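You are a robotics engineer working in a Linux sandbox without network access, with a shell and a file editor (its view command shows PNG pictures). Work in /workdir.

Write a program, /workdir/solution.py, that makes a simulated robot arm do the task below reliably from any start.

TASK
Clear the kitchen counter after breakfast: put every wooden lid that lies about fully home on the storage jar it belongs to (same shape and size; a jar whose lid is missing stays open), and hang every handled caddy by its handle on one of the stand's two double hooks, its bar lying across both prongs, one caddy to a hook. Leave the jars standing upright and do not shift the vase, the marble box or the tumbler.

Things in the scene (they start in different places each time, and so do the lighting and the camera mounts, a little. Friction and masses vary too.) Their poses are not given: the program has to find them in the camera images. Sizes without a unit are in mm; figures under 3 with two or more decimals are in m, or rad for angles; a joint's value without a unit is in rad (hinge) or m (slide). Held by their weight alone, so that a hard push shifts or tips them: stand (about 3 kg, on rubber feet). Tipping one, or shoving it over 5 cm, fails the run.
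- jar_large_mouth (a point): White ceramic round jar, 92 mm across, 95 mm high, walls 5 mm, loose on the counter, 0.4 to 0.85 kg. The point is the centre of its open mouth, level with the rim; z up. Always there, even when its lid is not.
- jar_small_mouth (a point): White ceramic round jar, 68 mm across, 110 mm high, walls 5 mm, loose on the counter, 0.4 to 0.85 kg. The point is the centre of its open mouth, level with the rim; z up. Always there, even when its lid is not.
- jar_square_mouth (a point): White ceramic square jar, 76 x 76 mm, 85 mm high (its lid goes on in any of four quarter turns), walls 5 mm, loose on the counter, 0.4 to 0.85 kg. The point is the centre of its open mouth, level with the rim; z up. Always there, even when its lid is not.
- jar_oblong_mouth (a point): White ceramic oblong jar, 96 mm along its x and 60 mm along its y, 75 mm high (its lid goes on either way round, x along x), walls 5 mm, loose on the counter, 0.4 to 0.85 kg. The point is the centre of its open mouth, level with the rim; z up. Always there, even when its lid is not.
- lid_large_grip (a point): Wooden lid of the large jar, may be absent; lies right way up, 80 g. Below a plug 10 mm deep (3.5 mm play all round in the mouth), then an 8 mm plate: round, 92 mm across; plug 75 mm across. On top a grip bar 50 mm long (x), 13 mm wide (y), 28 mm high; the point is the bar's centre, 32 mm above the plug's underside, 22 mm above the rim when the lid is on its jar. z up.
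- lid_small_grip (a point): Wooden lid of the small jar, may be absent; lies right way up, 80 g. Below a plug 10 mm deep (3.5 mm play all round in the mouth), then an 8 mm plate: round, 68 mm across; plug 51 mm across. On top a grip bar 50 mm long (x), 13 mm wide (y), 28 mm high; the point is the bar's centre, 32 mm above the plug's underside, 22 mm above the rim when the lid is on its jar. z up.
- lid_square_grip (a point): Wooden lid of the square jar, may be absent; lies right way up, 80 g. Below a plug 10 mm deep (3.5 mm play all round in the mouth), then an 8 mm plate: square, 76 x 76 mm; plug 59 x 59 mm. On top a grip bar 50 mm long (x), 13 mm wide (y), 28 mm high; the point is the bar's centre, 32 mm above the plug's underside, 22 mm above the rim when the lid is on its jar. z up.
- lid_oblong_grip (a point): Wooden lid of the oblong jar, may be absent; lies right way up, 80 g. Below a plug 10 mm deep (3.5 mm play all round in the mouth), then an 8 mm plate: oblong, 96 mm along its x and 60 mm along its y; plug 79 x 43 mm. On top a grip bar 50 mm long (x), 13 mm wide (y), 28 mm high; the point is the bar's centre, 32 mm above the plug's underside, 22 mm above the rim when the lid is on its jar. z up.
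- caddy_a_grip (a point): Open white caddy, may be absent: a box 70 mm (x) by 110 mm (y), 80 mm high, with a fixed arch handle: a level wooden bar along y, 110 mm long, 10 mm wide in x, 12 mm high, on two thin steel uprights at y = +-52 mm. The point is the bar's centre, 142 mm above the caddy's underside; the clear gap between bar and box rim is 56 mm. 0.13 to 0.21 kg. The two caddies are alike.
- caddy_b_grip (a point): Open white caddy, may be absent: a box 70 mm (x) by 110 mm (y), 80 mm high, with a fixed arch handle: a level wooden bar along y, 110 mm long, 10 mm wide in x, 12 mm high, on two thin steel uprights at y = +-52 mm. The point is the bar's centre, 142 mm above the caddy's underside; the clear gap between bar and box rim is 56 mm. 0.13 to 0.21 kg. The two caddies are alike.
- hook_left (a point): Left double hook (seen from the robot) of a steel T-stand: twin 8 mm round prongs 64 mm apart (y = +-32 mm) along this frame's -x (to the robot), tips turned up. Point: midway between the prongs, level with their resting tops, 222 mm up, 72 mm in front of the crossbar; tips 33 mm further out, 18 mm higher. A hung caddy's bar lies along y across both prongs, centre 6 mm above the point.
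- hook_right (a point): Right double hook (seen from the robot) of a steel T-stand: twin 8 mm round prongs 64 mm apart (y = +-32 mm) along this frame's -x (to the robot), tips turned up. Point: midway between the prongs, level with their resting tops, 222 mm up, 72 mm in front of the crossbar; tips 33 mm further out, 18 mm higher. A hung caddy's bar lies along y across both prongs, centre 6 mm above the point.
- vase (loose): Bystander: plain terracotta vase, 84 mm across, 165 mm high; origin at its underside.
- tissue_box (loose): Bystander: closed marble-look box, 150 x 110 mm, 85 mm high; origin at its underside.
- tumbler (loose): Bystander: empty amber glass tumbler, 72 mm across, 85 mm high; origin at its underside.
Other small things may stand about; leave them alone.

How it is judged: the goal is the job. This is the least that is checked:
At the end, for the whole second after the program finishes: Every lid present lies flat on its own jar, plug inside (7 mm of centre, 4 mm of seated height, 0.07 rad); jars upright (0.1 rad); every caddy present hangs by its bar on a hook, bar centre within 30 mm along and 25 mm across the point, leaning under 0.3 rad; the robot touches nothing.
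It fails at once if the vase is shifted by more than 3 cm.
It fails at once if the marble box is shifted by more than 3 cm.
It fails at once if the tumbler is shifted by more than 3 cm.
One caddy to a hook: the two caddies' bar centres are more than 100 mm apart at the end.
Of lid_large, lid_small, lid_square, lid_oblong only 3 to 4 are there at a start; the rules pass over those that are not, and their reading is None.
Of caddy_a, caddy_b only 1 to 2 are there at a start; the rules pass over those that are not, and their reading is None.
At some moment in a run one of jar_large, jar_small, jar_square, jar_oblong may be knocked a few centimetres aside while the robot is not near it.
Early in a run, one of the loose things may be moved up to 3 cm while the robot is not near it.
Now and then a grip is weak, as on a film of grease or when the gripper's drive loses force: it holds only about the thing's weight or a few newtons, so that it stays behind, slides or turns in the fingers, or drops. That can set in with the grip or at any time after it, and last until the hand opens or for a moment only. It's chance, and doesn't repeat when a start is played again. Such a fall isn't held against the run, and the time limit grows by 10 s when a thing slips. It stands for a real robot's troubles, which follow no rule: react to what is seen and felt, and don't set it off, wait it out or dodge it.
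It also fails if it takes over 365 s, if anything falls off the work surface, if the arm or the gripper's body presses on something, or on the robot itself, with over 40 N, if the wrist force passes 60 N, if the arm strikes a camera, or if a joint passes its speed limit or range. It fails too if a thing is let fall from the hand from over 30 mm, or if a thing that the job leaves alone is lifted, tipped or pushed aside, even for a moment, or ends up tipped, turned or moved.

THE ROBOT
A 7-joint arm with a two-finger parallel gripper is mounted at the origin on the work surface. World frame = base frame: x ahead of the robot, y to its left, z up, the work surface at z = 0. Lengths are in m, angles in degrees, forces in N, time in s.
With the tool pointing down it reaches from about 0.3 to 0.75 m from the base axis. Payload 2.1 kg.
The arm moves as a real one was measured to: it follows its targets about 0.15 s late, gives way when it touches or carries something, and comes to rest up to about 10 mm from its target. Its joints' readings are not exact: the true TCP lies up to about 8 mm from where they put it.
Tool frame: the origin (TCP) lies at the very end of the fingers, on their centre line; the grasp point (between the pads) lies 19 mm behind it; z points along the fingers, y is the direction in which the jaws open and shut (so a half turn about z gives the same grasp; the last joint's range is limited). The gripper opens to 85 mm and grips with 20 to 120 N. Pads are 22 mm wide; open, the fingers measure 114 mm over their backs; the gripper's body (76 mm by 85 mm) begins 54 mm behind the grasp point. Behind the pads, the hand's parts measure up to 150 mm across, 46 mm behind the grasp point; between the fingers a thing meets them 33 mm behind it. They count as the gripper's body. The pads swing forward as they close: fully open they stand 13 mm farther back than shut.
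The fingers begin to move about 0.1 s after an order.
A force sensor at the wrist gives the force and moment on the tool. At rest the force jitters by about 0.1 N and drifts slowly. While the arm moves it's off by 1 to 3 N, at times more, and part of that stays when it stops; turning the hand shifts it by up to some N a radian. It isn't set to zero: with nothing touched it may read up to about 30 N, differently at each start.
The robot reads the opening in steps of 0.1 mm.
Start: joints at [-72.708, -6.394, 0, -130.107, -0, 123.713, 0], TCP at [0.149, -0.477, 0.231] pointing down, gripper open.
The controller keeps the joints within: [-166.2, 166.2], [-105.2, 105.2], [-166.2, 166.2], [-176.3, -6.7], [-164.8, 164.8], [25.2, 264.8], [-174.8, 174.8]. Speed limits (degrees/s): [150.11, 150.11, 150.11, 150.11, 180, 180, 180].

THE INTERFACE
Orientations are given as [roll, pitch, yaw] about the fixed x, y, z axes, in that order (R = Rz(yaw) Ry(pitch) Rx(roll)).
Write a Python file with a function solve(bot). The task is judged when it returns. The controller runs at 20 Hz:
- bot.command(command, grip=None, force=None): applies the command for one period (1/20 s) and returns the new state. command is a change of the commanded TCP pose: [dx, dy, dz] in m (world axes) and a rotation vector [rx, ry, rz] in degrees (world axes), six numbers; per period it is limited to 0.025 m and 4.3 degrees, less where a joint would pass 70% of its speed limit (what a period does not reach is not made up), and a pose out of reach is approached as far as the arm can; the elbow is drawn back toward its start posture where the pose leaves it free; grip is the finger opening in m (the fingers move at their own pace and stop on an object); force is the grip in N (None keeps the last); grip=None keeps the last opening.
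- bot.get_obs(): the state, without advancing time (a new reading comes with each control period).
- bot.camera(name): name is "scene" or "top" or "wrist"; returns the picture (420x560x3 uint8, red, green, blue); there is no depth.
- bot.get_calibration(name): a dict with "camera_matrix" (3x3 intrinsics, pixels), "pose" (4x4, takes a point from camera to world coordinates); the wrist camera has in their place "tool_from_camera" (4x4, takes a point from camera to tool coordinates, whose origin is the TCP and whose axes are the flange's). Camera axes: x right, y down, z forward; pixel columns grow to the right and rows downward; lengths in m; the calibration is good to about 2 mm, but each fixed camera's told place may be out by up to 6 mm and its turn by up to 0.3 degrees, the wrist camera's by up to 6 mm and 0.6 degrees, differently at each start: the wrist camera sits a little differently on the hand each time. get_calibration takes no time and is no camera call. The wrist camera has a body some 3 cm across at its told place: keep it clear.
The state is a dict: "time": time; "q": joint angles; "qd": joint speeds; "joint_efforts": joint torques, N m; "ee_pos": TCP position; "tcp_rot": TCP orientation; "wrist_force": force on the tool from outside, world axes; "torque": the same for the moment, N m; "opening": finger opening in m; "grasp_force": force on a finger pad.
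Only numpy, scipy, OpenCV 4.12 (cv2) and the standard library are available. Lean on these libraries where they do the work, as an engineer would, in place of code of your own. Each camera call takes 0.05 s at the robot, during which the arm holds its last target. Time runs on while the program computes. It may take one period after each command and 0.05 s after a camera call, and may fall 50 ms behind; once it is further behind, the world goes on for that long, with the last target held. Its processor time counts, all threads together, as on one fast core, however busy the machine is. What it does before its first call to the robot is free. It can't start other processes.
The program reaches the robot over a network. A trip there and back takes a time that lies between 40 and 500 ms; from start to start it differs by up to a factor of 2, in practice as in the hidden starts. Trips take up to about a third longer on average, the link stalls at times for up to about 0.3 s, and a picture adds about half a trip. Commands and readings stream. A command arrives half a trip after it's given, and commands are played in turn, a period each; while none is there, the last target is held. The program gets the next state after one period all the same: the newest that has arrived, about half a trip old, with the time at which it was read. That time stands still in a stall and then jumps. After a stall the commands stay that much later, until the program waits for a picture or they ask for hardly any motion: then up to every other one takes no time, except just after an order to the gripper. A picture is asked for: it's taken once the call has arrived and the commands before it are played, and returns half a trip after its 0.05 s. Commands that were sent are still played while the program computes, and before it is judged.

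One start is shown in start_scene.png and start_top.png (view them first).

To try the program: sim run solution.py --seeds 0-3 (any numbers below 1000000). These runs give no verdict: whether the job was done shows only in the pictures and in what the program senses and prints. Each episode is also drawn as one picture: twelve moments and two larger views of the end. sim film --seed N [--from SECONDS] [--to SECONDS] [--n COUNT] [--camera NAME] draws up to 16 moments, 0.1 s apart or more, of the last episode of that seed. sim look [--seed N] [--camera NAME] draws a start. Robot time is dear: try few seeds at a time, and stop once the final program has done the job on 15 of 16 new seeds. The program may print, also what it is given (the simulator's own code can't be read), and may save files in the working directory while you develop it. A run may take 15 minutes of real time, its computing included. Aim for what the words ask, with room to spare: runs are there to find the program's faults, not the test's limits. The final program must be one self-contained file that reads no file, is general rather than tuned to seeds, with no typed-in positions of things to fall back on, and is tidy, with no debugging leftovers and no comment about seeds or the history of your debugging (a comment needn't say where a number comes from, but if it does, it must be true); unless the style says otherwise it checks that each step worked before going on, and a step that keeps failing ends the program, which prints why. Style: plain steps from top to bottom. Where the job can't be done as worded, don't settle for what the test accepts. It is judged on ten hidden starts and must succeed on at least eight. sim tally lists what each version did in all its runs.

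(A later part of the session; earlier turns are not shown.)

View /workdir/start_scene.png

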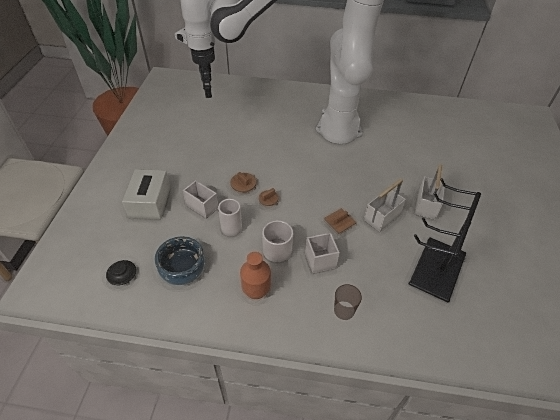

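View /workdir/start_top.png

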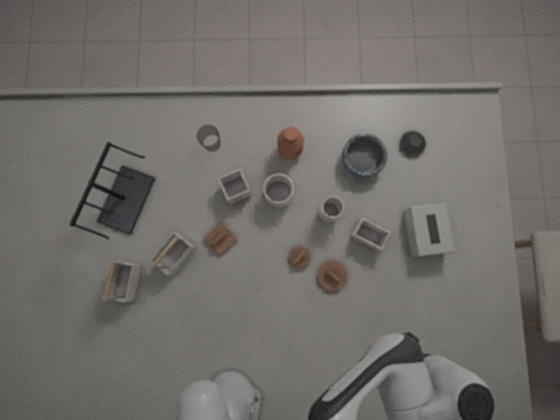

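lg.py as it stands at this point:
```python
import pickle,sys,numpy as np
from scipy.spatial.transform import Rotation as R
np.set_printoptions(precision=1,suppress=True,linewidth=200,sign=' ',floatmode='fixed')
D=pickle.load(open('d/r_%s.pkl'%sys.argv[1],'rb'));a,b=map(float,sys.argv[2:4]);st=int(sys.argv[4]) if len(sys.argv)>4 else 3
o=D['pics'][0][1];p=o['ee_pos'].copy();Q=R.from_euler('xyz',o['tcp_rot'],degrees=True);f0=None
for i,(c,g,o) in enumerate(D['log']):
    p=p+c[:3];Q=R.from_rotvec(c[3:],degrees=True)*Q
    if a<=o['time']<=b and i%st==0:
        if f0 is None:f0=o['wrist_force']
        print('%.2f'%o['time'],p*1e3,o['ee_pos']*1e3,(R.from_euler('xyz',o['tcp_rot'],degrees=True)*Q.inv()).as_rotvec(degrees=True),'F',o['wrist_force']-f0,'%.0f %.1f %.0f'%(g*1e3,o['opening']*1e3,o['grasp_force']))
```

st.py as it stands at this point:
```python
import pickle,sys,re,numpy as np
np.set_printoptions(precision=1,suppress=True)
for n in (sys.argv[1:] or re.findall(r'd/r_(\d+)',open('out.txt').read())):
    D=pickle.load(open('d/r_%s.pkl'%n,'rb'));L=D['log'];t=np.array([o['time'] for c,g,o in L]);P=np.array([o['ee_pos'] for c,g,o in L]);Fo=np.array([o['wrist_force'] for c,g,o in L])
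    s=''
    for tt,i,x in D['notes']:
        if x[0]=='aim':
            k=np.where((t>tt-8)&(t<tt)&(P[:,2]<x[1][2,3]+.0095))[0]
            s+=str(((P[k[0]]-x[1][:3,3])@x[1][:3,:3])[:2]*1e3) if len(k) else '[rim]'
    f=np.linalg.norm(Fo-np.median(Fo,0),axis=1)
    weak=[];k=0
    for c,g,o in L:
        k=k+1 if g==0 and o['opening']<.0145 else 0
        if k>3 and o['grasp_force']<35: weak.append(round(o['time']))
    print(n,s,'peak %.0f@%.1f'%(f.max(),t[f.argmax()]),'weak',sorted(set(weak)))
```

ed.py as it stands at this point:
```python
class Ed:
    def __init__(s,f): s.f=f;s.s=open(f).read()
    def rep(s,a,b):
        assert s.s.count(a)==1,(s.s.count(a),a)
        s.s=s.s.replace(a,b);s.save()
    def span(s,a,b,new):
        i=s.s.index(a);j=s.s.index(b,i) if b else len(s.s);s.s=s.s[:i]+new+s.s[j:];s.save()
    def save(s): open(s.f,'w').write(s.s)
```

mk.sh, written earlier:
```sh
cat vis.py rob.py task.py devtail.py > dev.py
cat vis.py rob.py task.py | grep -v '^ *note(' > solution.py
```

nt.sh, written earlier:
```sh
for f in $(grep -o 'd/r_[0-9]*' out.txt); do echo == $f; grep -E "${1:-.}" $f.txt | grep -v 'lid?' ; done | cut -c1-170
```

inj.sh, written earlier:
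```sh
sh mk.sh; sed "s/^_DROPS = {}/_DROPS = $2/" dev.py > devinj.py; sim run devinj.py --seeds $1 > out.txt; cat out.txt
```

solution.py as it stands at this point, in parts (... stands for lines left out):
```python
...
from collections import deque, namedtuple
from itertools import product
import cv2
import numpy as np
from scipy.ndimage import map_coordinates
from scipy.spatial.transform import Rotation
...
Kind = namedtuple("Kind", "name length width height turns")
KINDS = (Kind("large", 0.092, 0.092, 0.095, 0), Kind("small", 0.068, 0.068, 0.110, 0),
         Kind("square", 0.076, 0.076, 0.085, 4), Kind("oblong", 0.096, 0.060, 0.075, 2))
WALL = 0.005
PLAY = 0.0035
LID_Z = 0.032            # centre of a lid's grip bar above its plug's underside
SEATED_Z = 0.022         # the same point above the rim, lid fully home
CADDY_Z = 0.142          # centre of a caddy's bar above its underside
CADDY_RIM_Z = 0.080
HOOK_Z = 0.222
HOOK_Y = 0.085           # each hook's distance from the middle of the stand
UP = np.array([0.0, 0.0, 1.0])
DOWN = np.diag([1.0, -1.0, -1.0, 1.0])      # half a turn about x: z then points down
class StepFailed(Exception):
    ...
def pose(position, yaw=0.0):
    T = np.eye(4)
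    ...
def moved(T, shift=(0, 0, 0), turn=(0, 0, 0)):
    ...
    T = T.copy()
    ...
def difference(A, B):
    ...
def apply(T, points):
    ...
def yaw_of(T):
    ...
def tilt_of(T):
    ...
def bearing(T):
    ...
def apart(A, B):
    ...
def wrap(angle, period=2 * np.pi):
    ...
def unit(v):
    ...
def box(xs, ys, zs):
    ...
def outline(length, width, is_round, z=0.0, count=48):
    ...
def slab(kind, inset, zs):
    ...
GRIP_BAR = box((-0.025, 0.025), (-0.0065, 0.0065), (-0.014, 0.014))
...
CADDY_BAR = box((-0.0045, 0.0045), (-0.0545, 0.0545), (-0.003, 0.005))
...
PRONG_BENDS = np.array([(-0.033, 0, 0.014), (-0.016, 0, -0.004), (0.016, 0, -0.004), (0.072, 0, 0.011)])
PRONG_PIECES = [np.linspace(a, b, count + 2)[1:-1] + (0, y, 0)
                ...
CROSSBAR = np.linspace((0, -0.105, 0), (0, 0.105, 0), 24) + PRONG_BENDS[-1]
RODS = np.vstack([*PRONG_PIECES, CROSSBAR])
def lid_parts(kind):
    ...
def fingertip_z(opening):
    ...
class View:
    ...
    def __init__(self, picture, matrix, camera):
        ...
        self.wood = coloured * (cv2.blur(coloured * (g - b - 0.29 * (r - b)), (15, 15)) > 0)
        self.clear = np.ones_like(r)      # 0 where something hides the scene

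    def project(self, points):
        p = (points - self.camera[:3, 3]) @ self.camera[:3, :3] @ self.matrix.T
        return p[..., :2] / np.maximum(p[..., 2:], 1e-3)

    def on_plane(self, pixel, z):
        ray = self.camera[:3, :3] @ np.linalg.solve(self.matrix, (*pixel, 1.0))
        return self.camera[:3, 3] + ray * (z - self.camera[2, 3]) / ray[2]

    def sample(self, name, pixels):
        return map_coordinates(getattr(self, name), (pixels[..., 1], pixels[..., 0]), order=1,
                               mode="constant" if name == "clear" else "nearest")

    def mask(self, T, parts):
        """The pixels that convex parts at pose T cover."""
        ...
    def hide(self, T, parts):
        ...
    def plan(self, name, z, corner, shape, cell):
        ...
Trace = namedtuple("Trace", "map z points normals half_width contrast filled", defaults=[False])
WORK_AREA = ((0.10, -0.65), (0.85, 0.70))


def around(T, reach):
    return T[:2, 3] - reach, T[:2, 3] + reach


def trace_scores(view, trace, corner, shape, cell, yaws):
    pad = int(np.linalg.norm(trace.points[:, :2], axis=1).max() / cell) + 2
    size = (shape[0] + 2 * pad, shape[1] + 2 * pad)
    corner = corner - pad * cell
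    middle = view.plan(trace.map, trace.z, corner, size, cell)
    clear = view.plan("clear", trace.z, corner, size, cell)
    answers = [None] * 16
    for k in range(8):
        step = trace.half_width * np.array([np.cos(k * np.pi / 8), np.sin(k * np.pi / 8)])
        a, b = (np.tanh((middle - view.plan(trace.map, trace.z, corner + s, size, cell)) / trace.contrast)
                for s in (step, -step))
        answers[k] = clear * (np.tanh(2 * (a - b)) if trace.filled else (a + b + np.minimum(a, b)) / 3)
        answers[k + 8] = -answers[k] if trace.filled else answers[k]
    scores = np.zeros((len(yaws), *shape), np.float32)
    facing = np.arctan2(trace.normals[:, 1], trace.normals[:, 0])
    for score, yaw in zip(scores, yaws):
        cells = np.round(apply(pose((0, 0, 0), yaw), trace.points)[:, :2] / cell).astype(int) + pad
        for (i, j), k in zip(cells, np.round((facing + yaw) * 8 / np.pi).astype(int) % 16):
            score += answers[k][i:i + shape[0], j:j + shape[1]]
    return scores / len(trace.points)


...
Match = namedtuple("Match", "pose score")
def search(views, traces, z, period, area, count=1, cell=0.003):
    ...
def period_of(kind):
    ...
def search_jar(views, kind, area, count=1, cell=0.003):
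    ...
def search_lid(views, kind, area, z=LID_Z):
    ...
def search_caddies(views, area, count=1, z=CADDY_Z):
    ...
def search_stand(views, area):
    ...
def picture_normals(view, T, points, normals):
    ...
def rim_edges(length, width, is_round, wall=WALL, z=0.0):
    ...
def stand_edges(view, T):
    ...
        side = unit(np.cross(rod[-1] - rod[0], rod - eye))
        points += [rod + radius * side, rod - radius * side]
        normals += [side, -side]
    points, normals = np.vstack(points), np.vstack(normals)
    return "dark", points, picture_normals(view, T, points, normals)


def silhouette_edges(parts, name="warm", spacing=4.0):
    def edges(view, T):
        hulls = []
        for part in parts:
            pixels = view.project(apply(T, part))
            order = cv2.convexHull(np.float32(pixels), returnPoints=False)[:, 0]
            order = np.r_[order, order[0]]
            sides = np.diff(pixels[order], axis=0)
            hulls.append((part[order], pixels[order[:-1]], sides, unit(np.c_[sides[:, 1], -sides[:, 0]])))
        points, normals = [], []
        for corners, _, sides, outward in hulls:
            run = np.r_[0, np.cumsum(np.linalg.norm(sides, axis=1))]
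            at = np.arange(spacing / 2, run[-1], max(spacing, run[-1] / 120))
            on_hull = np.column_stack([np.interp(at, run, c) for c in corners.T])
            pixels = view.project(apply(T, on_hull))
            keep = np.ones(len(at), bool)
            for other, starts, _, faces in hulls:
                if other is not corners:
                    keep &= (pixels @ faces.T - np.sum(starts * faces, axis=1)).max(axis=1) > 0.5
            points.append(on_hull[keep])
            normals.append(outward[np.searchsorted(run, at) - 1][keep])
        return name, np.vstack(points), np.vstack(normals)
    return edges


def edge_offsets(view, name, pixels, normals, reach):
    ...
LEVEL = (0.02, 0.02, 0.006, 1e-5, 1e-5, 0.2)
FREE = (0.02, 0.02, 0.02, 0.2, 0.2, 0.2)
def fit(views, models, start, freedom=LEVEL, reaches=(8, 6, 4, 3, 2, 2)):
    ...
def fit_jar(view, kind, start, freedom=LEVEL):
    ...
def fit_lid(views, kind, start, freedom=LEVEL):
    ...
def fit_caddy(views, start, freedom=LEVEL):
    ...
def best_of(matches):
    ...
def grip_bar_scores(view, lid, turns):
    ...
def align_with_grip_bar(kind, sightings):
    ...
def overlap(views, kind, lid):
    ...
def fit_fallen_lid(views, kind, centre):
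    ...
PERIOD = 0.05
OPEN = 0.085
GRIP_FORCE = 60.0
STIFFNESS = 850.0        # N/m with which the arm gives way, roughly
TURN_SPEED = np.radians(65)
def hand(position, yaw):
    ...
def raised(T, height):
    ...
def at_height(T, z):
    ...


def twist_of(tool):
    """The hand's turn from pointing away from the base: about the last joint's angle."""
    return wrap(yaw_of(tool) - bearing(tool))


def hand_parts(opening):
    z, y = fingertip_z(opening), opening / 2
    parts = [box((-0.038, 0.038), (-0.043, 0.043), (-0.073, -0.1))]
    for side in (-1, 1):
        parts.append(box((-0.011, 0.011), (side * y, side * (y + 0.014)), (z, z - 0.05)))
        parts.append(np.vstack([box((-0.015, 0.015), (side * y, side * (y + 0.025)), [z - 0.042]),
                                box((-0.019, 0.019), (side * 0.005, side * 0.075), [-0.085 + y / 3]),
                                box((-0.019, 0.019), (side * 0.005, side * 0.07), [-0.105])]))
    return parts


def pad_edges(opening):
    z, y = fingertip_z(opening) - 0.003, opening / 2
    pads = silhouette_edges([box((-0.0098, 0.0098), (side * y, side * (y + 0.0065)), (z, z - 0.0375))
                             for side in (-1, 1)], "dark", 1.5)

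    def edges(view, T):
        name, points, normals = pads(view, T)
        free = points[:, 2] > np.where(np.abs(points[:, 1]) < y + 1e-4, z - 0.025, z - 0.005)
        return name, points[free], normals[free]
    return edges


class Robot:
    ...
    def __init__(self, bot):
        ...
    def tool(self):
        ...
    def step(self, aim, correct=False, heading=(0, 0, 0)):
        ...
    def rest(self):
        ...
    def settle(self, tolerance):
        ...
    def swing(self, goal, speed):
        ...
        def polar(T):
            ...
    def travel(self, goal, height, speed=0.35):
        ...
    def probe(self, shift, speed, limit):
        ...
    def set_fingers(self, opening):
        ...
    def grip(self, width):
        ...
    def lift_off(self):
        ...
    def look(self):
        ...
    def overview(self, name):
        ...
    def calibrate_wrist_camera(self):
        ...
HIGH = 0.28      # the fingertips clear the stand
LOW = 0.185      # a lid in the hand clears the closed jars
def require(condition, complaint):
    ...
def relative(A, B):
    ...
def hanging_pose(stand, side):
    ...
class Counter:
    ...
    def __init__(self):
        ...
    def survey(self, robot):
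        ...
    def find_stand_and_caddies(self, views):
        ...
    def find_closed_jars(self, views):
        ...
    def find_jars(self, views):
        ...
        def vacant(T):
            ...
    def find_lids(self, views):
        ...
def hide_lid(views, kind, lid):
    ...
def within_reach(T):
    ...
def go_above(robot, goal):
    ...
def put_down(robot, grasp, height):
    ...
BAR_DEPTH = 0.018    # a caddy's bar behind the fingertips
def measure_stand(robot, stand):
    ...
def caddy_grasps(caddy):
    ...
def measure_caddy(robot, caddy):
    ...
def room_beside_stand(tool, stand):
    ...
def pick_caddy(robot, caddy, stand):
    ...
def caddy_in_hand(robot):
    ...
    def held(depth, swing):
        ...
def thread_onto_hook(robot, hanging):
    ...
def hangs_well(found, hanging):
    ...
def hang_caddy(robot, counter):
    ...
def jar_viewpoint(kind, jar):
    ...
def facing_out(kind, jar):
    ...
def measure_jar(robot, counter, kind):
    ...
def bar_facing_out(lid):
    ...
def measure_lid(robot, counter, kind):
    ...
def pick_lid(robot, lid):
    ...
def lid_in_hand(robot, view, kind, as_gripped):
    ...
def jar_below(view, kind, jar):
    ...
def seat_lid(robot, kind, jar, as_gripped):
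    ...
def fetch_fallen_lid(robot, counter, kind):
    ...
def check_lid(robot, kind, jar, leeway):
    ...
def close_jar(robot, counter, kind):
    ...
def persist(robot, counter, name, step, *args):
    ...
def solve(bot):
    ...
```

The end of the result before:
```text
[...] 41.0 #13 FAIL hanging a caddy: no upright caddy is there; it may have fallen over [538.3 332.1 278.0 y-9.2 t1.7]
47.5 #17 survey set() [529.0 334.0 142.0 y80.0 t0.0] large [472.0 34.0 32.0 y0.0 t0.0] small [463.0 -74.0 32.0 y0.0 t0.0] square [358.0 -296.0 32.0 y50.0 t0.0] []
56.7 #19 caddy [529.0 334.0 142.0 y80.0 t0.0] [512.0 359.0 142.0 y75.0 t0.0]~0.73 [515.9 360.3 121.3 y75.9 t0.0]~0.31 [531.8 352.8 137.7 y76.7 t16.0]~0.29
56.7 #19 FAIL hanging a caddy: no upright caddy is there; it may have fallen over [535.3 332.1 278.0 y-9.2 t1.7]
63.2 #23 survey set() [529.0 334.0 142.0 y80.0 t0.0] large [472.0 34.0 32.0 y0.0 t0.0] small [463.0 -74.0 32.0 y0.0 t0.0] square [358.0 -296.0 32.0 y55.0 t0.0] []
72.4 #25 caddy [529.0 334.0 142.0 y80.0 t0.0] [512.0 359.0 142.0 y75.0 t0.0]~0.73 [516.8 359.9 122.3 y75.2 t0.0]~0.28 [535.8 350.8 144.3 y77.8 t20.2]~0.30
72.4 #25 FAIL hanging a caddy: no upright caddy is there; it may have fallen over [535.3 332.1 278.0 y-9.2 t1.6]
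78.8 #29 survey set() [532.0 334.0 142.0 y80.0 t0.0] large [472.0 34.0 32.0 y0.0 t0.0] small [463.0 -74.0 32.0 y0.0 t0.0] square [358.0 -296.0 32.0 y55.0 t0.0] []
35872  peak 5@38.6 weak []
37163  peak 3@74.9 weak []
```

```bash
cd /workdir; sim film --seed 19 --from 24.2 --to 25.4 --n 12 --camera scene; sim film --seed 18 --from 24.0 --to 25.2 --n 12 --camera wrist; python3 lg.py 37163 23.6 25 2; ls -t pics | head -2
```

```text
picture: /workdir/pics/part_0_19.png
picture: /workdir/pics/part_1_18.png
23.95 [ 450.3  235.9  252.1] [ 448.2  237.4  248.3] [ 0.9 -0.4 -0.8] F [ 0.0  0.0  0.0] 0 8.8 60
24.03 [ 450.7  235.6  253.4] [ 448.2  237.4  248.3] [ 0.9 -0.4 -0.8] F [ 0.0 -0.1 -0.1] 0 8.8 60
24.10 [ 451.1  235.2  254.7] [ 448.2  237.4  248.3] [ 0.9 -0.3 -0.8] F [-0.0 -0.1 -0.2] 22 8.8 60
24.23 [ 451.3  235.1  255.3] [ 448.2  237.4  248.3] [ 0.9 -0.3 -0.8] F [-0.0 -0.0 -0.3] 22 8.8 60
24.34 [ 451.3  235.1  255.3] [ 448.6  237.3  248.9] [ 0.9 -0.4 -0.8] F [-0.1 -0.1 -0.6] 22 8.8 60
24.38 [ 451.3  235.1  255.3] [ 448.8  237.2  249.2] [ 0.9 -0.4 -0.8] F [-0.0 -0.0 -0.3] 22 8.8 60
24.55 [ 451.3  235.1  255.3] [ 450.8  237.1  252.1] [ 0.9 -0.5 -0.8] F [ 0.2  0.1  1.3] 0 21.8 0
24.62 [ 451.3  235.1  255.3] [ 451.3  237.1  253.1] [ 0.9 -0.6 -0.8] F [ 0.2  0.1  1.6] 0 21.9 0
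24.72 [ 451.3  235.1  255.3] [ 451.4  237.0  253.5] [ 0.9 -0.6 -0.8] F [ 0.2 -0.3  1.4] 0 21.9 0
24.84 [ 451.3  235.1  255.3] [ 451.2  237.0  253.4] [ 0.8 -0.5 -0.8] F [ 0.1 -0.0  1.6] 0 20.6 0
24.93 [ 450.6  234.5  255.3] [ 451.2  237.0  253.4] [ 0.9 -0.8 -1.0] F [ 0.1 -0.0  1.5] 0 7.4 0
part_1_18.png
part_0_19.png
```

View /workdir/pics/part_0_19.png

View /workdir/pics/part_1_18.png

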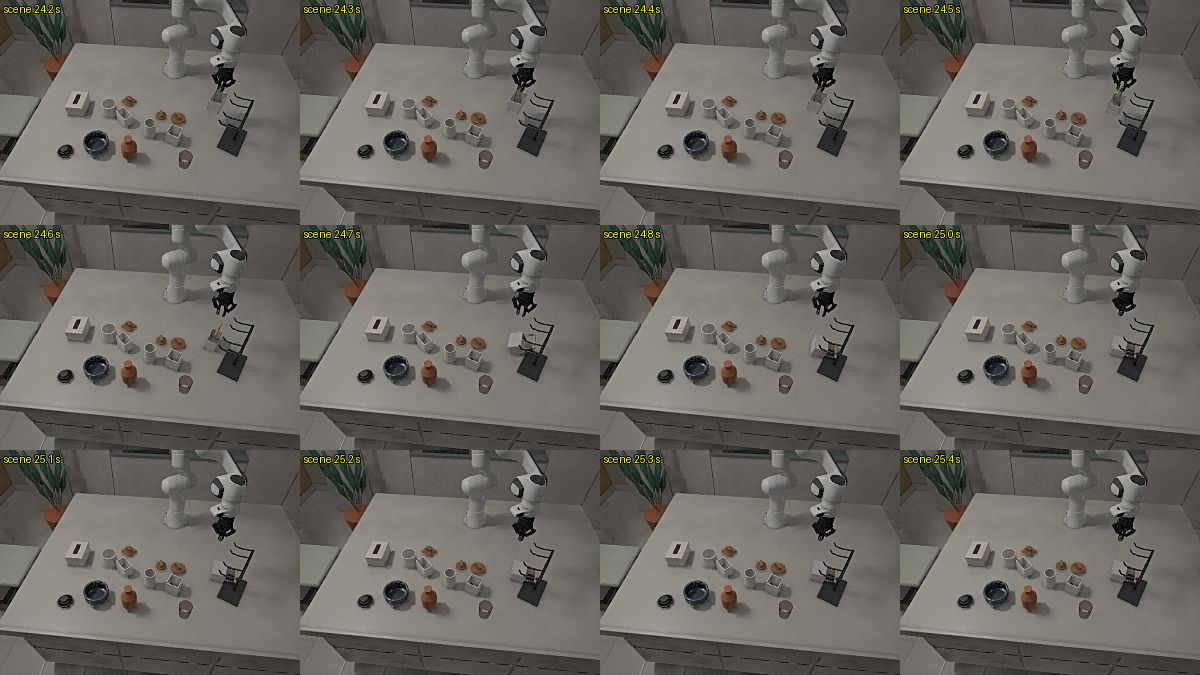

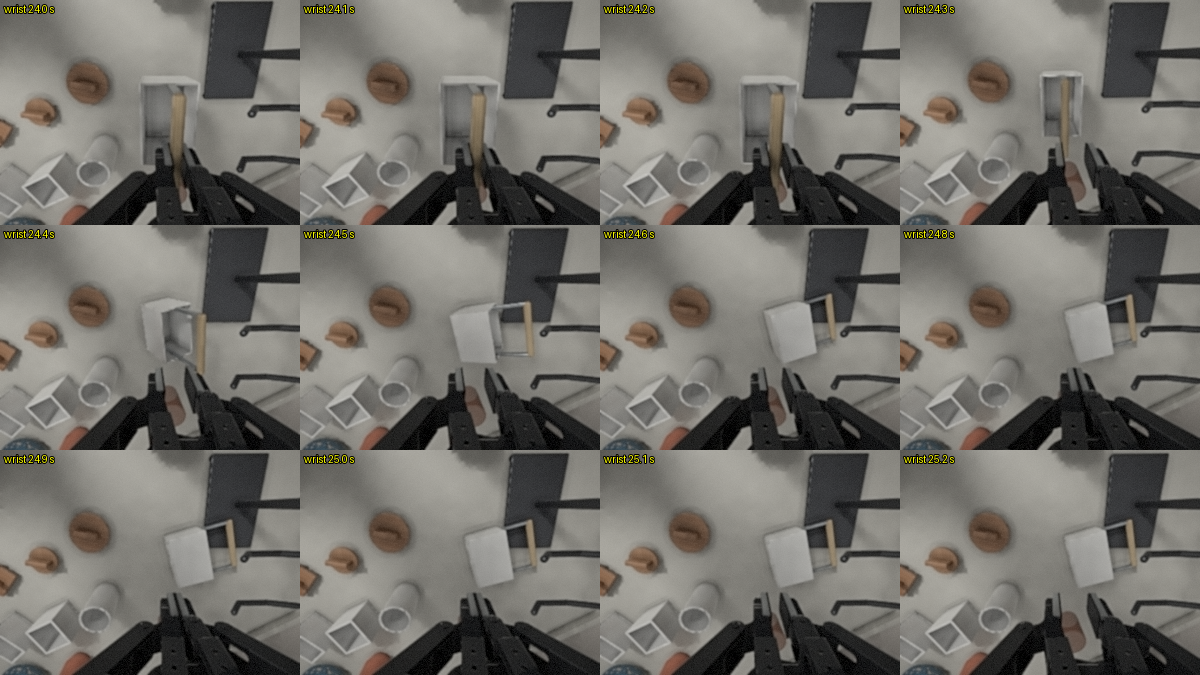

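```bash
cd /workdir; sh inj.sh 19 '{1: 1.3, 4: 3.3}'; sh nt.sh 'INJ|FAIL|survey|fallen|on jar|hung|seat|closed|plate'; python3 st.py; sed -n '/- the counter/,$p' solution.py
```

```text
seed 19: ran (200.48 s, 3.91 s of it while the program computed)
  peaks (forces smoothed over 0.04 s; joint_speed as a share of its limit): {'wrist_N': 15.17, 'joint_speed': 0.45}
  printed:
    124 s, closing the large jar: it slipped out of the fingers
    Done. Lids on their jars: 3. Caddies hung: 1.
    d/r_37163
seed 19 drawn, picture: /workdir/pics/film_38_19.png
1 run
== d/r_37163
2.7 #4 survey set() [340.0 310.0 142.0 y70.0 t0.0] large [472.0 34.0 32.0 y0.0 t0.0] small [463.0 -74.0 32.0 y0.0 t0.0] square [358.0 -296.0 32.0 y50.0 t0.0] []
19.2 #6 INJECT [348.97 307.93 128.9 ]
37.2 #8 hung [497.9 332.9 234.9 y63.3 t0.2]~0.52 [3.1 -1.7 -0.2 y0.8 t0.2]
55.6 #11 plate [-0.1 -0.3 -21.2 y-0.0 t0.2] [0.2 6.3 -14.6 y0.0 t1.1] 9.215
71.1 #12 seat [0.8 0.5 -1.7 y0.0 t0.3] [1.5 0.5 -1.1 y-0.0 t0.4]
74.7 #13 on jar [630.7 1.9 113.1 y-23.4 t1.5]~0.87 [-0.6 0.2 0.1 y-0.4 t1.5]
87.8 #16 plate [-0.5 0.1 -19.6 y-0.1 t0.2] [4.5 -2.2 -15.5 y-0.1 t0.8] 11.704
99.7 #17 seat [0.8 -0.0 -2.6 y-0.1 t0.3] [1.2 -0.1 -2.3 y-0.1 t0.3]
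103.4 #18 on jar [607.3 -141.4 136.7 y-13.8 t1.3]~0.93 [0.1 -0.7 -0.8 y-0.8 t1.3]
120.1 #21 plate [-1.0 0.3 -20.3 y0.4 t0.2] [5.8 -3.7 -15.3 y0.4 t1.0] 10.785
122.7 #21 INJECT [486.79  24.13 157.28]
123.6 #21 FAIL closing the large jar: it slipped out of the fingers [487.4 6.7 187.3 y30.1 t2.3]
128.3 #25   closed small [606.3 -129.6 132.0 y0.0 t0.0] 0.902
128.3 #25   closed square [630.2 9.5 107.0 y65.0 t0.0] 0.980
128.9 #25 survey {1} large [535.0 -89.0 35.0 y0.0 t0.0] ['large']
140.1 #28 fallen [535.0 -89.0 35.0 y0.0 t0.0] [535.9 -99.9 37.9 y-169.5 t10.9]~1.01
176.3 #31 plate [-1.1 0.3 -20.2 y0.0 t0.2] [6.7 0.8 -15.5 y-0.1 t1.0] 11.041
191.7 #32 seat [0.8 0.1 -2.8 y-0.0 t0.3] [1.5 -0.1 -2.2 y-0.0 t0.3]
195.2 #33 on jar [466.6 -410.3 122.3 y-42.7 t0.4]~0.88 [0.3 -1.1 -0.2 y-1.4 t0.4]
198.7 #37   closed large [469.1 -398.2 117.0 y0.0 t0.0] 0.973
198.7 #37   closed small [618.3 -138.6 132.0 y0.0 t0.0] 0.977
198.7 #37   closed square [630.2 9.5 107.0 y65.0 t0.0] 0.979
198.9 #37 survey {1} []
37163 [-0.  -0.1][0.5 0.2][-0.1  0.2] peak 27@119.9 weak [88, 89, 90, 91, 92, 93, 94, 95, 96, 97, 98, 99, 100, 176, 177, 178, 179, 180, 181, 182, 183, 184, 185, 186, 187, 188, 189, 190, 191, 192]
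# ----------------------------------------------------------------- the counter

HIGH = 0.28      # the fingertips clear the stand
LOW = 0.185      # a lid in the hand clears the closed jars


def require(condition, complaint):
    if not condition:
        raise StepFailed(complaint)


def relative(A, B):
    """Pose B in the frame A."""
    return np.linalg.inv(A) @ B


def hanging_pose(stand, side):
    return stand @ pose((0, side * HOOK_Y, 0.006))


class Counter:
    """What is known about the things, and what is left to do."""

    def __init__(self):
        self.stand = None
        self.caddy_count = 0
        self.caddies = []        # poses of those that do not hang yet
        self.hung = set()        # sides of the stand on which a caddy is known to hang well
        self.jars = {}           # kind: likely poses, the best first
        self.lids = {}           # kind: pose of a lid that is not on its jar yet
        self.spots = {}          # kind: where the lid lay at first
        self.fallen = set()      # kinds whose lid does not lie flat on the counter
        self.closed = set()      # kinds whose lid is known to be fully home
        self.shaken = set()      # kinds whose jar was knocked after it had been closed

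    def survey(self, robot):
        """Take the arm out of the way and look everything over with the fixed cameras."""
        if apart(robot.aim, robot.home) > 0.01:
            robot.travel(at_height(robot.home, HIGH), HIGH, 0.45)
        views = [robot.overview("top"), robot.overview("scene")]
        self.find_stand_and_caddies(views)
        self.find_closed_jars(views)
        self.find_jars(views)
        self.find_lids(views)

    def find_stand_and_caddies(self, views):
        stand = search_stand(views, WORK_AREA if self.stand is None else around(self.stand, 0.07))
        require(stand.score > 0.35, "the stand is not to be seen")
        self.stand = stand.pose
        on_hooks = {side: search_caddies(views, around(hanging_pose(self.stand, side), 0.05), z=HOOK_Z + 0.006)[0]
                    for side in (-1, 1)}
        self.hung = {side for side in self.hung if on_hooks[side].score > 0.4}
        others = search_caddies(views, WORK_AREA, 2) + [m for side, m in on_hooks.items() if side not in self.hung]
        others.sort(key=lambda match: -match.score)
        seen = len(self.hung) + sum(match.score > 0.62 for match in others)
        self.caddy_count = min(max(self.caddy_count, seen), 2)
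        self.caddies = [match.pose for match in others[:self.caddy_count - len(self.hung)]]

    def find_closed_jars(self, views):
        for kind in self.closed | self.shaken:
            jar, z = self.jars[kind][0], kind.height + SEATED_Z
            lid, score = best_of(search_lid([view], kind, around(jar, 0.025), z) for view in views)
            if score < 0.7:
                lid, score = search_lid(views, kind, around(jar, 0.10), z)
                self.closed.discard(kind)
                self.shaken.discard(kind)
                if score < 0.6:
                    continue
                self.shaken.add(kind)
                self.jars[kind] = [facing_out(kind, at_height(lid, jar[2, 3]))]
            hide_lid(views, kind, lid)

    def find_jars(self, views):
        """A rim in shadow shows faintly; then the runners-up are kept for the wrist camera to try."""
        best = {kind: Match(self.jars[kind][0], 1.0) for kind in self.closed | self.shaken}
        matches = sorted(((kind, match) for kind in KINDS if kind not in best
                          for match in search_jar(views, kind, WORK_AREA, 4)
                          if within_reach(match.pose) and apart(match.pose, self.stand) > 0.18),
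                         key=lambda item: -item[1].score)

        def vacant(T):
            return all(apart(T, other) > 0.06 for other in [m.pose for m in best.values()] + self.caddies)

        for kind, match in matches:
            if kind not in best and vacant(match.pose):
                best[kind] = match
        for kind, (jar, score) in best.items():
            others = [match.pose for k, match in matches if k == kind and vacant(match.pose)]
            self.jars[kind] = [jar] if score > 0.45 else self.jars.get(kind, [])[:1] + [jar] + others
        require(len(self.jars) == len(KINDS), "not all the jars are to be seen")

    def find_lids(self, views):
        """The top camera tells a lid's shape; the scene camera, unless dazzled, its height."""
        kinds = [kind for kind in KINDS if kind not in self.closed | self.shaken]
        self.lids = {}
        matches = {kind: search_lid(views[:1], kind, WORK_AREA) for kind in kinds}
        for kind, (lid, score) in sorted(matches.items(), key=lambda item: -item[1].score):
            on_counter = (apart(lid, self.spots.get(kind, lid)) < 0.04
                          or search_lid(views[1:], kind, around(lid, 0.018)).score > 0.55)
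            if (score > 0.8 and on_counter and within_reach(lid)
                    and all(apart(lid, other) > 0.05 for other in self.lids.values())):
                self.lids[kind] = lid
                self.spots.setdefault(kind, lid)
                hide_lid(views, kind, lid)
        self.fallen = {kind for kind in kinds if kind in self.spots and kind not in self.lids}
        for kind in self.fallen:
            self.lids[kind] = best_of(search_lid(views, kind, WORK_AREA, z) for z in np.arange(0.035, 0.16, 0.02)).pose


def hide_lid(views, kind, lid):
    for view in views:
        view.hide(lid, [slab(kind, -0.006, (-LID_Z, -0.014))])


def within_reach(T):
    return 0.28 < np.hypot(*T[:2, 3]) < 0.76


def go_above(robot, goal):
    """Take the empty hand to a viewpoint, coming down only once it is there."""
    robot.travel(goal, np.clip(robot.aim[2, 3], LOW, HIGH))


def put_down(robot, grasp, height):
    """Set what the hand holds down on the counter, and let go."""
    if apart(robot.aim, grasp) > 0.02:
        robot.travel(raised(grasp, 0.04), height, 0.2)
    robot.probe((grasp[2, 3] - 0.025 - robot.aim[2, 3]) * UP, 0.018, 4)
    robot.set_fingers(0.05)


# ----------------------------------------------------------------- the caddies

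BAR_DEPTH = 0.018    # a caddy's bar behind the fingertips


def measure_stand(robot, stand):
    robot.travel(hand(apply(stand, (0.05, 0.02, 0.09)), yaw_of(stand)), HIGH, 0.45)
    view = robot.look()
    found = fit([view], [stand_edges], search_stand([view], around(stand, 0.05)).pose, reaches=(12, 9, 6, 4, 3, 2))
    require(found.score > 0.35, "the stand is not where it was")
    return found.pose


def caddy_grasps(caddy):
    """The two ways to hold the bar from above, the less twisted first."""
    return sorted((caddy @ hand(-BAR_DEPTH * UP, turn) for turn in (-np.pi / 2, np.pi / 2)),
                  key=lambda tool: abs(twist_of(tool)))


def measure_caddy(robot, caddy):
    z = caddy[2, 3]
    for _ in range(3):
        robot.travel(raised(caddy_grasps(pose((*caddy[:2, 3], z), yaw_of(caddy)))[0], 0.155), HIGH)
        view = robot.look()
        rough = search_caddies([view], around(caddy, 0.05), z=z)[0]
        found, leaning = fit_caddy([view], rough.pose), fit_caddy([view], rough.pose, FREE)
        if leaning.score > found.score + 0.12:
            found = leaning
        require(rough.score > 0.6 and found.score > 0.32, "no upright caddy is there; it may have fallen over")
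        if apart(found.pose, caddy) < 0.025:
            break
        caddy = found.pose
    return found.pose


def room_beside_stand(tool, stand):
    """The gap between the stand's rods and the half-open hand with its camera."""
    rods = apply(relative(tool, stand), RODS)
    boxes = (((0, 0, -0.025), (0.015, 0.036, 0.025)), ((0, 0, -0.08), (0.02, 0.068, 0.035)),
             ((0, 0, -0.17), (0.04, 0.045, 0.1)), ((-0.083, 0.021, -0.16), (0.02, 0.02, 0.035)))
    return min(np.linalg.norm(np.maximum(np.abs(rods - centre) - half, 0), axis=1).min() for centre, half in boxes)


def pick_caddy(robot, caddy, stand):
    """Grip the bar, with the hand leaning away from the stand if that is in the way."""
    upright = caddy_grasps(caddy)[0]
    leaning = (upright @ moved(pose(-BAR_DEPTH * UP), turn=(lean, 0, 0)) @ pose(BAR_DEPTH * UP)
               for lean in np.radians((0, 12, -12, 24, -24, 36, -36)))
    grasp = next((tool for tool in leaning
                  if min(room_beside_stand(tool @ pose(-back * UP), stand) for back in (0, 0.04, 0.08)) > 0.009), None)
    require(grasp is not None, "the caddy stands under the hooks, out of the hand's reach")
    robot.opening = 0.04
    robot.swing(grasp @ pose(-0.15 * UP), 0.25)
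    robot.swing(grasp @ pose(-0.045 * UP), 0.2)
    robot.settle(0.003)
    require(robot.probe(0.045 * grasp[:3, 2], 0.04, 7) is None, "the hand met something on the way to the handle")
    robot.settle(0.003)
    robot.grip(0.010)


def caddy_in_hand(robot):
    """The held caddy's pose in the tool frame: it may have slid or swung between the pads."""
    view = robot.look()

    def held(depth, swing):
        start = robot.tool() @ DOWN @ moved(pose(depth * UP, np.pi / 2), turn=(0, swing, 0))
        found = fit_caddy([view], start, (0.0003, 0.001, 0.002, 0.03 if swing else 0.003, 0.005, 0.005))
        return Match(found.pose, found.score - (0.1 if swing else 0))

    found = best_of(held(depth, swing) for depth in (BAR_DEPTH, 0.010, 0.002) for swing in (0, -0.12, 0.12))
    require(found.score > 0.25, "the caddy does not hang in the hand as it should")
    return relative(robot.tool(), found.pose)


def thread_onto_hook(robot, hanging):
    """Carry the caddy in over the prongs' tips and lower its bar onto the prongs."""
    over, out = 0.033 * UP, -0.11 * hanging[:3, 0]
    hung = caddy_grasps(hanging)[0]
    robot.lift_off()
    if tilt_of(robot.aim @ DOWN) > 0.1:
        robot.swing(moved(robot.aim, 0.4 * out), 0.1)
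    robot.travel(moved(hung, over + out), hung[2, 3] + over[2], 0.15)
    hung = hung @ DOWN @ pose(BAR_DEPTH * UP, np.pi / 2) @ np.linalg.inv(caddy_in_hand(robot))
    require(tilt_of(hung @ DOWN) < 0.25, "the caddy has turned in the fingers")
    robot.swing(moved(hung, over + out), 0.1)
    robot.settle(0.004)
    try:
        require(robot.probe(-out, 0.045, 6) is None, "the caddy met the hook on the way in")
        contact = robot.probe(-over - 0.014 * UP, 0.02, 4)
        if contact is None or abs(contact[2, 3] - hung[2, 3]) > 0.008:
            in_hand = caddy_in_hand(robot)
            require(hangs_well(robot.tool() @ in_hand, hanging), "the handle did not come to rest on the prongs")
    except StepFailed:
        if robot.holding:
            robot.swing(at_height(robot.aim, hung[2, 3] + over[2]), 0.05)
            robot.swing(moved(hung, over + out), 0.06)
        raise


def hangs_well(found, hanging):
    off = relative(hanging, found)
    return (np.all(np.abs(off[:3, 3]) < (0.018, 0.018, 0.01)) and tilt_of(off) < 0.2
            and abs(wrap(yaw_of(off), np.pi)) < 0.3)


def hang_caddy(robot, counter):
    """Hang the next caddy, working from right to left so that none is carried over the other."""
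    if not counter.caddies:
        return
    robot.opening = OPEN
    counter.stand = measure_stand(robot, counter.stand)
    counter.caddies.sort(key=lambda T: (-T[2, 3], relative(counter.stand, T)[1, 3]))
    caddy = measure_caddy(robot, counter.caddies[0])
    free = [side for side in (-1, 1) if side not in counter.hung]
    on_hook = caddy[2, 3] > HOOK_Z - 0.03
    side = min(free, key=lambda s: s if len(counter.caddies) > 1 and not on_hook
               else apart(hanging_pose(counter.stand, s), caddy))
    hanging = hanging_pose(counter.stand, side)
    if not hangs_well(caddy, hanging):
        pick_caddy(robot, caddy, counter.stand)
        try:
            thread_onto_hook(robot, hanging)
        except StepFailed:
            if robot.holding:
                spot = at_height(hanging @ pose((-0.15, 0, 0)), CADDY_Z) if on_hook else caddy
                put_down(robot, caddy_grasps(spot)[0], robot.aim[2, 3])
            raise
        robot.set_fingers(0.055)
        robot.swing(raised(robot.aim, 0.10), 0.12)
        found = fit_caddy([robot.look()], hanging, (0.02, 0.02, 0.006, 0.01, 0.1, 0.1))
        require(found.score > 0.25 and hangs_well(found.pose, hanging), "the caddy does not hang as it should")
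    counter.hung.add(side)
    counter.caddies.pop(0)


# -------------------------------------------------------------------- the lids

def jar_viewpoint(kind, jar):
    return hand((*jar[:2, 3], max(kind.height + 0.085, LOW)), yaw_of(jar)) @ pose((0.015, 0, 0))


def facing_out(kind, jar):
    """Of the jar's equivalent poses, the one whose x points most nearly away from the base."""
    turn = wrap(yaw_of(jar) - bearing(jar), period_of(kind)) if kind.turns else 0
    return pose(jar[:3, 3], bearing(jar) + turn)


def measure_jar(robot, counter, kind):
    robot.opening = OPEN
    for jar in counter.jars[kind]:
        for _ in range(3):
            go_above(robot, jar_viewpoint(kind, facing_out(kind, jar)))
            view = robot.look()
            rough = search_jar([view], kind, around(jar, 0.10), cell=0.002)[0]
            found = fit_jar(view, kind, rough.pose)
            if found.score < 0.3:
                break
            if apart(found.pose, jar) < 0.025 and found.score > 0.45:
                counter.jars[kind] = [facing_out(kind, found.pose)]
                return counter.jars[kind][0]
            jar = found.pose
    raise StepFailed("the open jar is not to be seen")


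def bar_facing_out(lid):
    return min((lid, lid @ pose((0, 0, 0), np.pi)), key=lambda T: abs(twist_of(T)))


def measure_lid(robot, counter, kind):
    """Look at a lid that lies flat: once with the hand facing out, once turned to the grip bar."""
    lid, sightings = pose(counter.lids[kind][:3, 3], bearing(counter.lids[kind])), []
    freedom = (*LEVEL[:5], 0.2 if kind.turns else 1e-5)
    for height in (LOW, 0.165):
        robot.travel(at_height(lid, height) @ DOWN @ pose((0.01, 0, 0)), height)
        view = robot.look()
        rough = search_lid([view], kind, around(lid, 0.055))
        require(rough.score > 0.65, "the lid does not lie where it did")
        sightings.append((view, fit_lid([view], kind, rough.pose).pose))
        found = fit_lid([view], kind, align_with_grip_bar(kind, sightings), freedom).pose
        lid = pose(found[:3, 3], yaw_of(lid) + wrap(yaw_of(found) - yaw_of(lid), np.pi))
    return lid if abs(twist_of(lid)) < 2 else bar_facing_out(lid)


def pick_lid(robot, lid):
    """Feel for the plate astride the grip bar and grip just above it. Gives the lid's pose in the tool frame."""
    robot.opening = 0.034
    robot.swing(raised(lid, 0.028) @ DOWN, 0.2)
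    robot.settle(0.004)
    contact = robot.probe(-0.075 * UP, 0.02, 4)
    require(contact is not None and contact[2, 3] < lid[2, 3] - 0.004, "the fingers did not get down to the lid's plate")
    plate = contact[2, 3] - fingertip_z(robot.opening)
    robot.step(raised(robot.aim, 0.007))
    robot.rest()
    robot.grip(0.013)
    return DOWN @ pose((0.0138 - max(robot.tool()[2, 3] - plate, 0)) * UP)


def lid_in_hand(robot, view, kind, as_gripped):
    """The held lid's exact pose in the tool frame, provided it has not slid since it was gripped."""
    gripped = robot.tool() @ as_gripped
    found, free = (fit_lid([view], kind, gripped, (0.01, 0.0005, slide, 1e-5, 1e-5, 0.003)) for slide in (0.0005, 0.01))
    require(found.score > 0.35 and (gripped[2, 3] - free.pose[2, 3] < 0.005 or free.score < found.score + 0.1),
            "the lid has slid or turned in the fingers")
    return relative(robot.tool(), found.pose)


def jar_below(view, kind, jar):
    """The jar's pose from the part of its rim that shows past the held lid. It may have been knocked."""
    freedom = (0.01, 0.01, 0.0002, 1e-5, 1e-5, 0.05)
    found = fit_jar(view, kind, jar, freedom)
    rough = search_jar([view], kind, around(jar, 0.08), cell=0.002)[0]
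    elsewhere = fit_jar(view, kind, at_height(rough.pose, jar[2, 3]), freedom)
    if rough.score > 0.35 and elsewhere.score > max(found.score + 0.15, 0.45):
        found = elsewhere
    require(found.score > 0.25, "the jar has moved")
    turn = wrap(yaw_of(found.pose) - yaw_of(jar), period_of(kind)) if kind.turns else 0
    return pose(found.pose[:3, 3], yaw_of(jar) + turn)


def seat_lid(robot, kind, jar, as_gripped):
    """Line the held lid up with the mouth, both in one picture, and press it home. Gives the jar's pose."""
    in_hand = as_gripped
    robot.lift_off()
    for nudge in ((0, 0), (0, 0), (0, 0.0025), (-0.0025, 0), (0.0025, 0), (0, -0.0025)):
        hover = raised(jar, SEATED_Z + 0.055) @ np.linalg.inv(in_hand)
        robot.travel(hover, hover[2, 3] if apart(robot.aim, hover) < 0.01 else LOW, 0.2)
        view = robot.look()
        in_hand = lid_in_hand(robot, view, kind, as_gripped)
        view.hide(robot.tool() @ in_hand, lid_parts(kind))
        before, jar = jar, jar_below(view, kind, jar)
        if apart(jar, before) > 0.008:
            continue
        seated = jar @ pose((*nudge, SEATED_Z)) @ np.linalg.inv(in_hand)
        robot.swing(raised(seated, 0.04), 0.05)
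        contact = robot.probe(-0.06 * UP, 0.013, 5)
        if contact is not None and contact[2, 3] - seated[2, 3] < 0.0045:
            return jar
    raise StepFailed("the plug does not go into the mouth")


def fetch_fallen_lid(robot, counter, kind):
    """Pick a lid up from where and how it has fallen, and lay it flat where it lay at first."""
    lid, views = counter.lids[kind], []
    require(within_reach(lid), "the lid has fallen out of reach")
    robot.opening = OPEN
    for turn in (-1.2, 0, 1.2):
        go_above(robot, hand((*lid[:2, 3], max(lid[2, 3] + 0.09, LOW)), bearing(lid) + turn))
        views.append(robot.look())
    found = fit_fallen_lid(views, kind, lid[:3, 3])
    require(found.score > 0.55, "the fallen lid is not to be made out")
    require(tilt_of(found.pose) < 0.9, "the lid has fallen over, its grip bar is out of reach")
    grasp = bar_facing_out(found.pose) @ pose(-0.006 * UP) @ DOWN
    robot.opening = 0.04
    robot.travel(grasp @ pose(-0.045 * UP), robot.aim[2, 3], 0.2)
    robot.settle(0.003)
    if robot.probe(0.045 * grasp[:3, 2], 0.02, 4) is None:
        robot.settle(0.002)
    robot.grip(0.013)
    robot.swing(robot.aim @ pose(-0.015 * UP), 0.05)
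    spot = counter.spots[kind]
    put_down(robot, hand(spot[:3, 3] - 0.006 * UP, bearing(spot)), LOW + 0.02)
    counter.lids[kind] = spot
    counter.fallen.discard(kind)


def check_lid(robot, kind, jar, leeway):
    """See that the lid lies level, at the height of a lid fully home, within leeway of the jar's known place."""
    go_above(robot, jar_viewpoint(kind, jar))
    view, seated = robot.look(), raised(jar, SEATED_Z)
    rough = search_lid([view], kind, around(jar, 0.04), seated[2, 3]).pose
    found = fit_lid([view], kind, pose(rough[:3, 3], yaw_of(jar)), (0.02, 0.02, 0.006, 0.02, 0.02, 0.05))
    off = relative(seated, found.pose)
    require(found.score > 0.35 and apart(found.pose, jar) < leeway and off[2, 3] < 0.004 and tilt_of(off) < 0.08,
            "the lid does not lie flat on its jar")


def close_jar(robot, counter, kind):
    for fallen in sorted(counter.fallen, key=lambda k: -counter.lids[k][2, 3]):
        fetch_fallen_lid(robot, counter, fallen)
    if kind in counter.shaken:
        counter.shaken.discard(kind)
        check_lid(robot, kind, counter.jars[kind][0], 0.03)
        counter.closed.add(kind)
        return
    jar = measure_jar(robot, counter, kind)
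    lid = measure_lid(robot, counter, kind)
    as_gripped = pick_lid(robot, lid)
    try:
        jar = seat_lid(robot, kind, jar, as_gripped)
    except StepFailed:
        if robot.holding:
            put_down(robot, raised(lid, -0.01) @ DOWN, LOW)
        raise
    robot.set_fingers(0.055)
    robot.swing(raised(robot.aim, 0.045), 0.1)
    check_lid(robot, kind, jar, 0.008)
    counter.jars[kind] = [jar]
    counter.closed.add(kind)


# --------------------------------------------------------------------- the job

def persist(robot, counter, name, step, *args):
    """Do a step. If it fails, let go, look everything over and try again."""
    for _ in range(4):
        try:
            return step(robot, counter, *args)
        except StepFailed as failure:
            reason = f"{name}: {failure}"
            print(f"{robot.state['time']:.0f} s, {reason}")
        robot.set_fingers(max(robot.opening, 0.036))
        counter.survey(robot)
    raise StepFailed(reason)


def solve(bot):
    robot, counter = Robot(bot), Counter()
    try:
        # 1. Find out how the wrist camera sits and what is on the counter.
        robot.calibrate_wrist_camera()
        counter.survey(robot)
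        for _ in range(3):
            # 2. Hang the caddies first: their handles stand in the hand's way to the lids.
            while counter.caddies:
                persist(robot, counter, "hanging a caddy", hang_caddy)
            # 3. Close the jars, from left to right.
            for kind in sorted({*counter.lids, *counter.shaken}, key=lambda k: -bearing(counter.jars[k][0])):
                persist(robot, counter, f"closing the {kind.name} jar", close_jar, kind)
            # 4. Withdraw, and see that nothing is left over or has been disturbed.
            counter.survey(robot)
            if not (counter.caddies or counter.lids or counter.shaken):
                print(f"Done. Lids on their jars: {len(counter.closed)}. Caddies hung: {len(counter.hung)}.")
                return
        raise StepFailed("things still lie about after three rounds")
    except StepFailed as failure:
        print(f"Giving up: {failure}")
```

```bash
cd /workdir; python3 - <<'E'
from ed import Ed
v=Ed('vis.py')
v.span("    def on_plane","    def sample","")
v.rep('def trace_scores(view, trace, corner, shape, cell, yaws):\n','def trace_scores(view, trace, corner, shape, cell, yaws):\n    """How well the trace shows in the view, for every yaw and every cell of a level grid."""\n')
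v.rep('def silhouette_edges(parts, name="warm", spacing=4.0):\n','def silhouette_edges(parts, name="warm", spacing=4.0):\n    """The outline of a thing made of convex parts, with a point every few pixels."""\n')
r=Ed('rob.py')
r.rep("def hand_parts(opening):\n",'def hand_parts(opening):\n    """Convex parts that cover the hand in the wrist picture, in the tool frame."""\n')
r.rep("def pad_edges(opening):\n",'def pad_edges(opening):\n    """The free edges of the two pads, as they show in the wrist picture."""\n')
t=Ed('task.py')
t.rep("    def find_closed_jars(self, views):\n",'    def find_closed_jars(self, views):\n        """See that the lids put on so far are still there, or have moved with a knocked jar."""\n')
t.rep('''    side = min(free, key=lambda s: s if len(counter.caddies) > 1 and not on_hook
               else apart(hanging_pose(counter.stand, s), caddy))
''','''    if len(counter.caddies) > 1 and not on_hook:
        side = free[0]
    else:
        side = min(free, key=lambda s: apart(hanging_pose(counter.stand, s), caddy))
''')
t.rep("def hanging_pose(stand, side):\n",'def hanging_pose(stand, side):\n    """The pose of a caddy on the right (-1) or left (1) hook."""\n')
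E
sh mk.sh; python3 - <<'E'
import re,ast
s=open('solution.py').read()
names=[n.name for n in ast.walk(ast.parse(s)) if isinstance(n,(ast.FunctionDef,ast.ClassDef))]+re.findall(r'^([A-Z_]+) =',s,re.M)
print('unused',[n for n in names if len(re.findall(r'\b'+n+r'\b',s))<2],'note' in s,len(s.splitlines()))
E
sim run solution.py --seeds 1000-1007
```

```text
unused [] False 1120
seed 1000: ran (196.62 s, 4.38 s of it while the program computed)
  peaks (forces smoothed over 0.04 s; joint_speed as a share of its limit): {'wrist_N': 12.52, 'joint_speed': 0.44}
  printed:
    67 s, closing the large jar: the lid does not lie flat on its jar
    Done. Lids on their jars: 3. Caddies hung: 1.
seed 1001: ran (190.38 s, 1.16 s of it while the program computed)
  peaks (forces smoothed over 0.04 s; joint_speed as a share of its limit): {'wrist_N': 11.62, 'joint_speed': 0.39}
  printed:
    Done. Lids on their jars: 4. Caddies hung: 2.
seed 1002: ran (127.45 s, 1.2 s of it while the program computed)
  peaks (forces smoothed over 0.04 s; joint_speed as a share of its limit): {'wrist_N': 10.72, 'joint_speed': 0.41}
  printed:
    Done. Lids on their jars: 3. Caddies hung: 1.
seed 1003: ran (186.65 s, 1.76 s of it while the program computed)
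  peaks (forces smoothed over 0.04 s; joint_speed as a share of its limit): {'wrist_N': 14.54, 'joint_speed': 0.46}
  printed:
    19 s, hanging a caddy: it slipped out of the fingers
    Done. Lids on their jars: 4. Caddies hung: 1.
seed 1004: ran (199.5 s, 1.25 s of it while the program computed)
  peaks (forces smoothed over 0.04 s; joint_speed as a share of its limit): {'wrist_N': 13.74, 'joint_speed': 0.39}
  printed:
    Done. Lids on their jars: 4. Caddies hung: 2.
seed 1005: ran (260.24 s, 2.98 s of it while the program computed)
  peaks (forces smoothed over 0.04 s; joint_speed as a share of its limit): {'wrist_N': 14.43, 'joint_speed': 0.45}
  printed:
    52 s, hanging a caddy: the grip is too weak to carry it
    98 s, closing the large jar: the open jar is not to be seen
    224 s, closing the oblong jar: the lid has slid or turned in the fingers
    Done. Lids on their jars: 4. Caddies hung: 2.
seed 1006: ran (162.48 s, 1.5 s of it while the program computed)
  peaks (forces smoothed over 0.04 s; joint_speed as a share of its limit): {'wrist_N': 11.13, 'joint_speed': 0.47}
  printed:
    Done. Lids on their jars: 3. Caddies hung: 2.
seed 1007: ran (182.1 s, 1.42 s of it while the program computed)
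  peaks (forces smoothed over 0.04 s; joint_speed as a share of its limit): {'wrist_N': 10.07, 'joint_speed': 0.44}
  printed:
    Done. Lids on their jars: 4. Caddies hung: 2.
seed 1000 drawn, picture: /workdir/pics/film_46_1000.png
seed 1001 drawn, picture: /workdir/pics/film_46_1001.png
seed 1002 drawn, picture: /workdir/pics/film_46_1002.png
seed 1003 drawn, picture: /workdir/pics/film_46_1003.png
seed 1004 drawn, picture: /workdir/pics/film_46_1004.png
seed 1005 drawn, picture: /workdir/pics/film_46_1005.png
seed 1006 drawn, picture: /workdir/pics/film_46_1006.png
seed 1007 drawn, picture: /workdir/pics/film_46_1007.png
8 run
```

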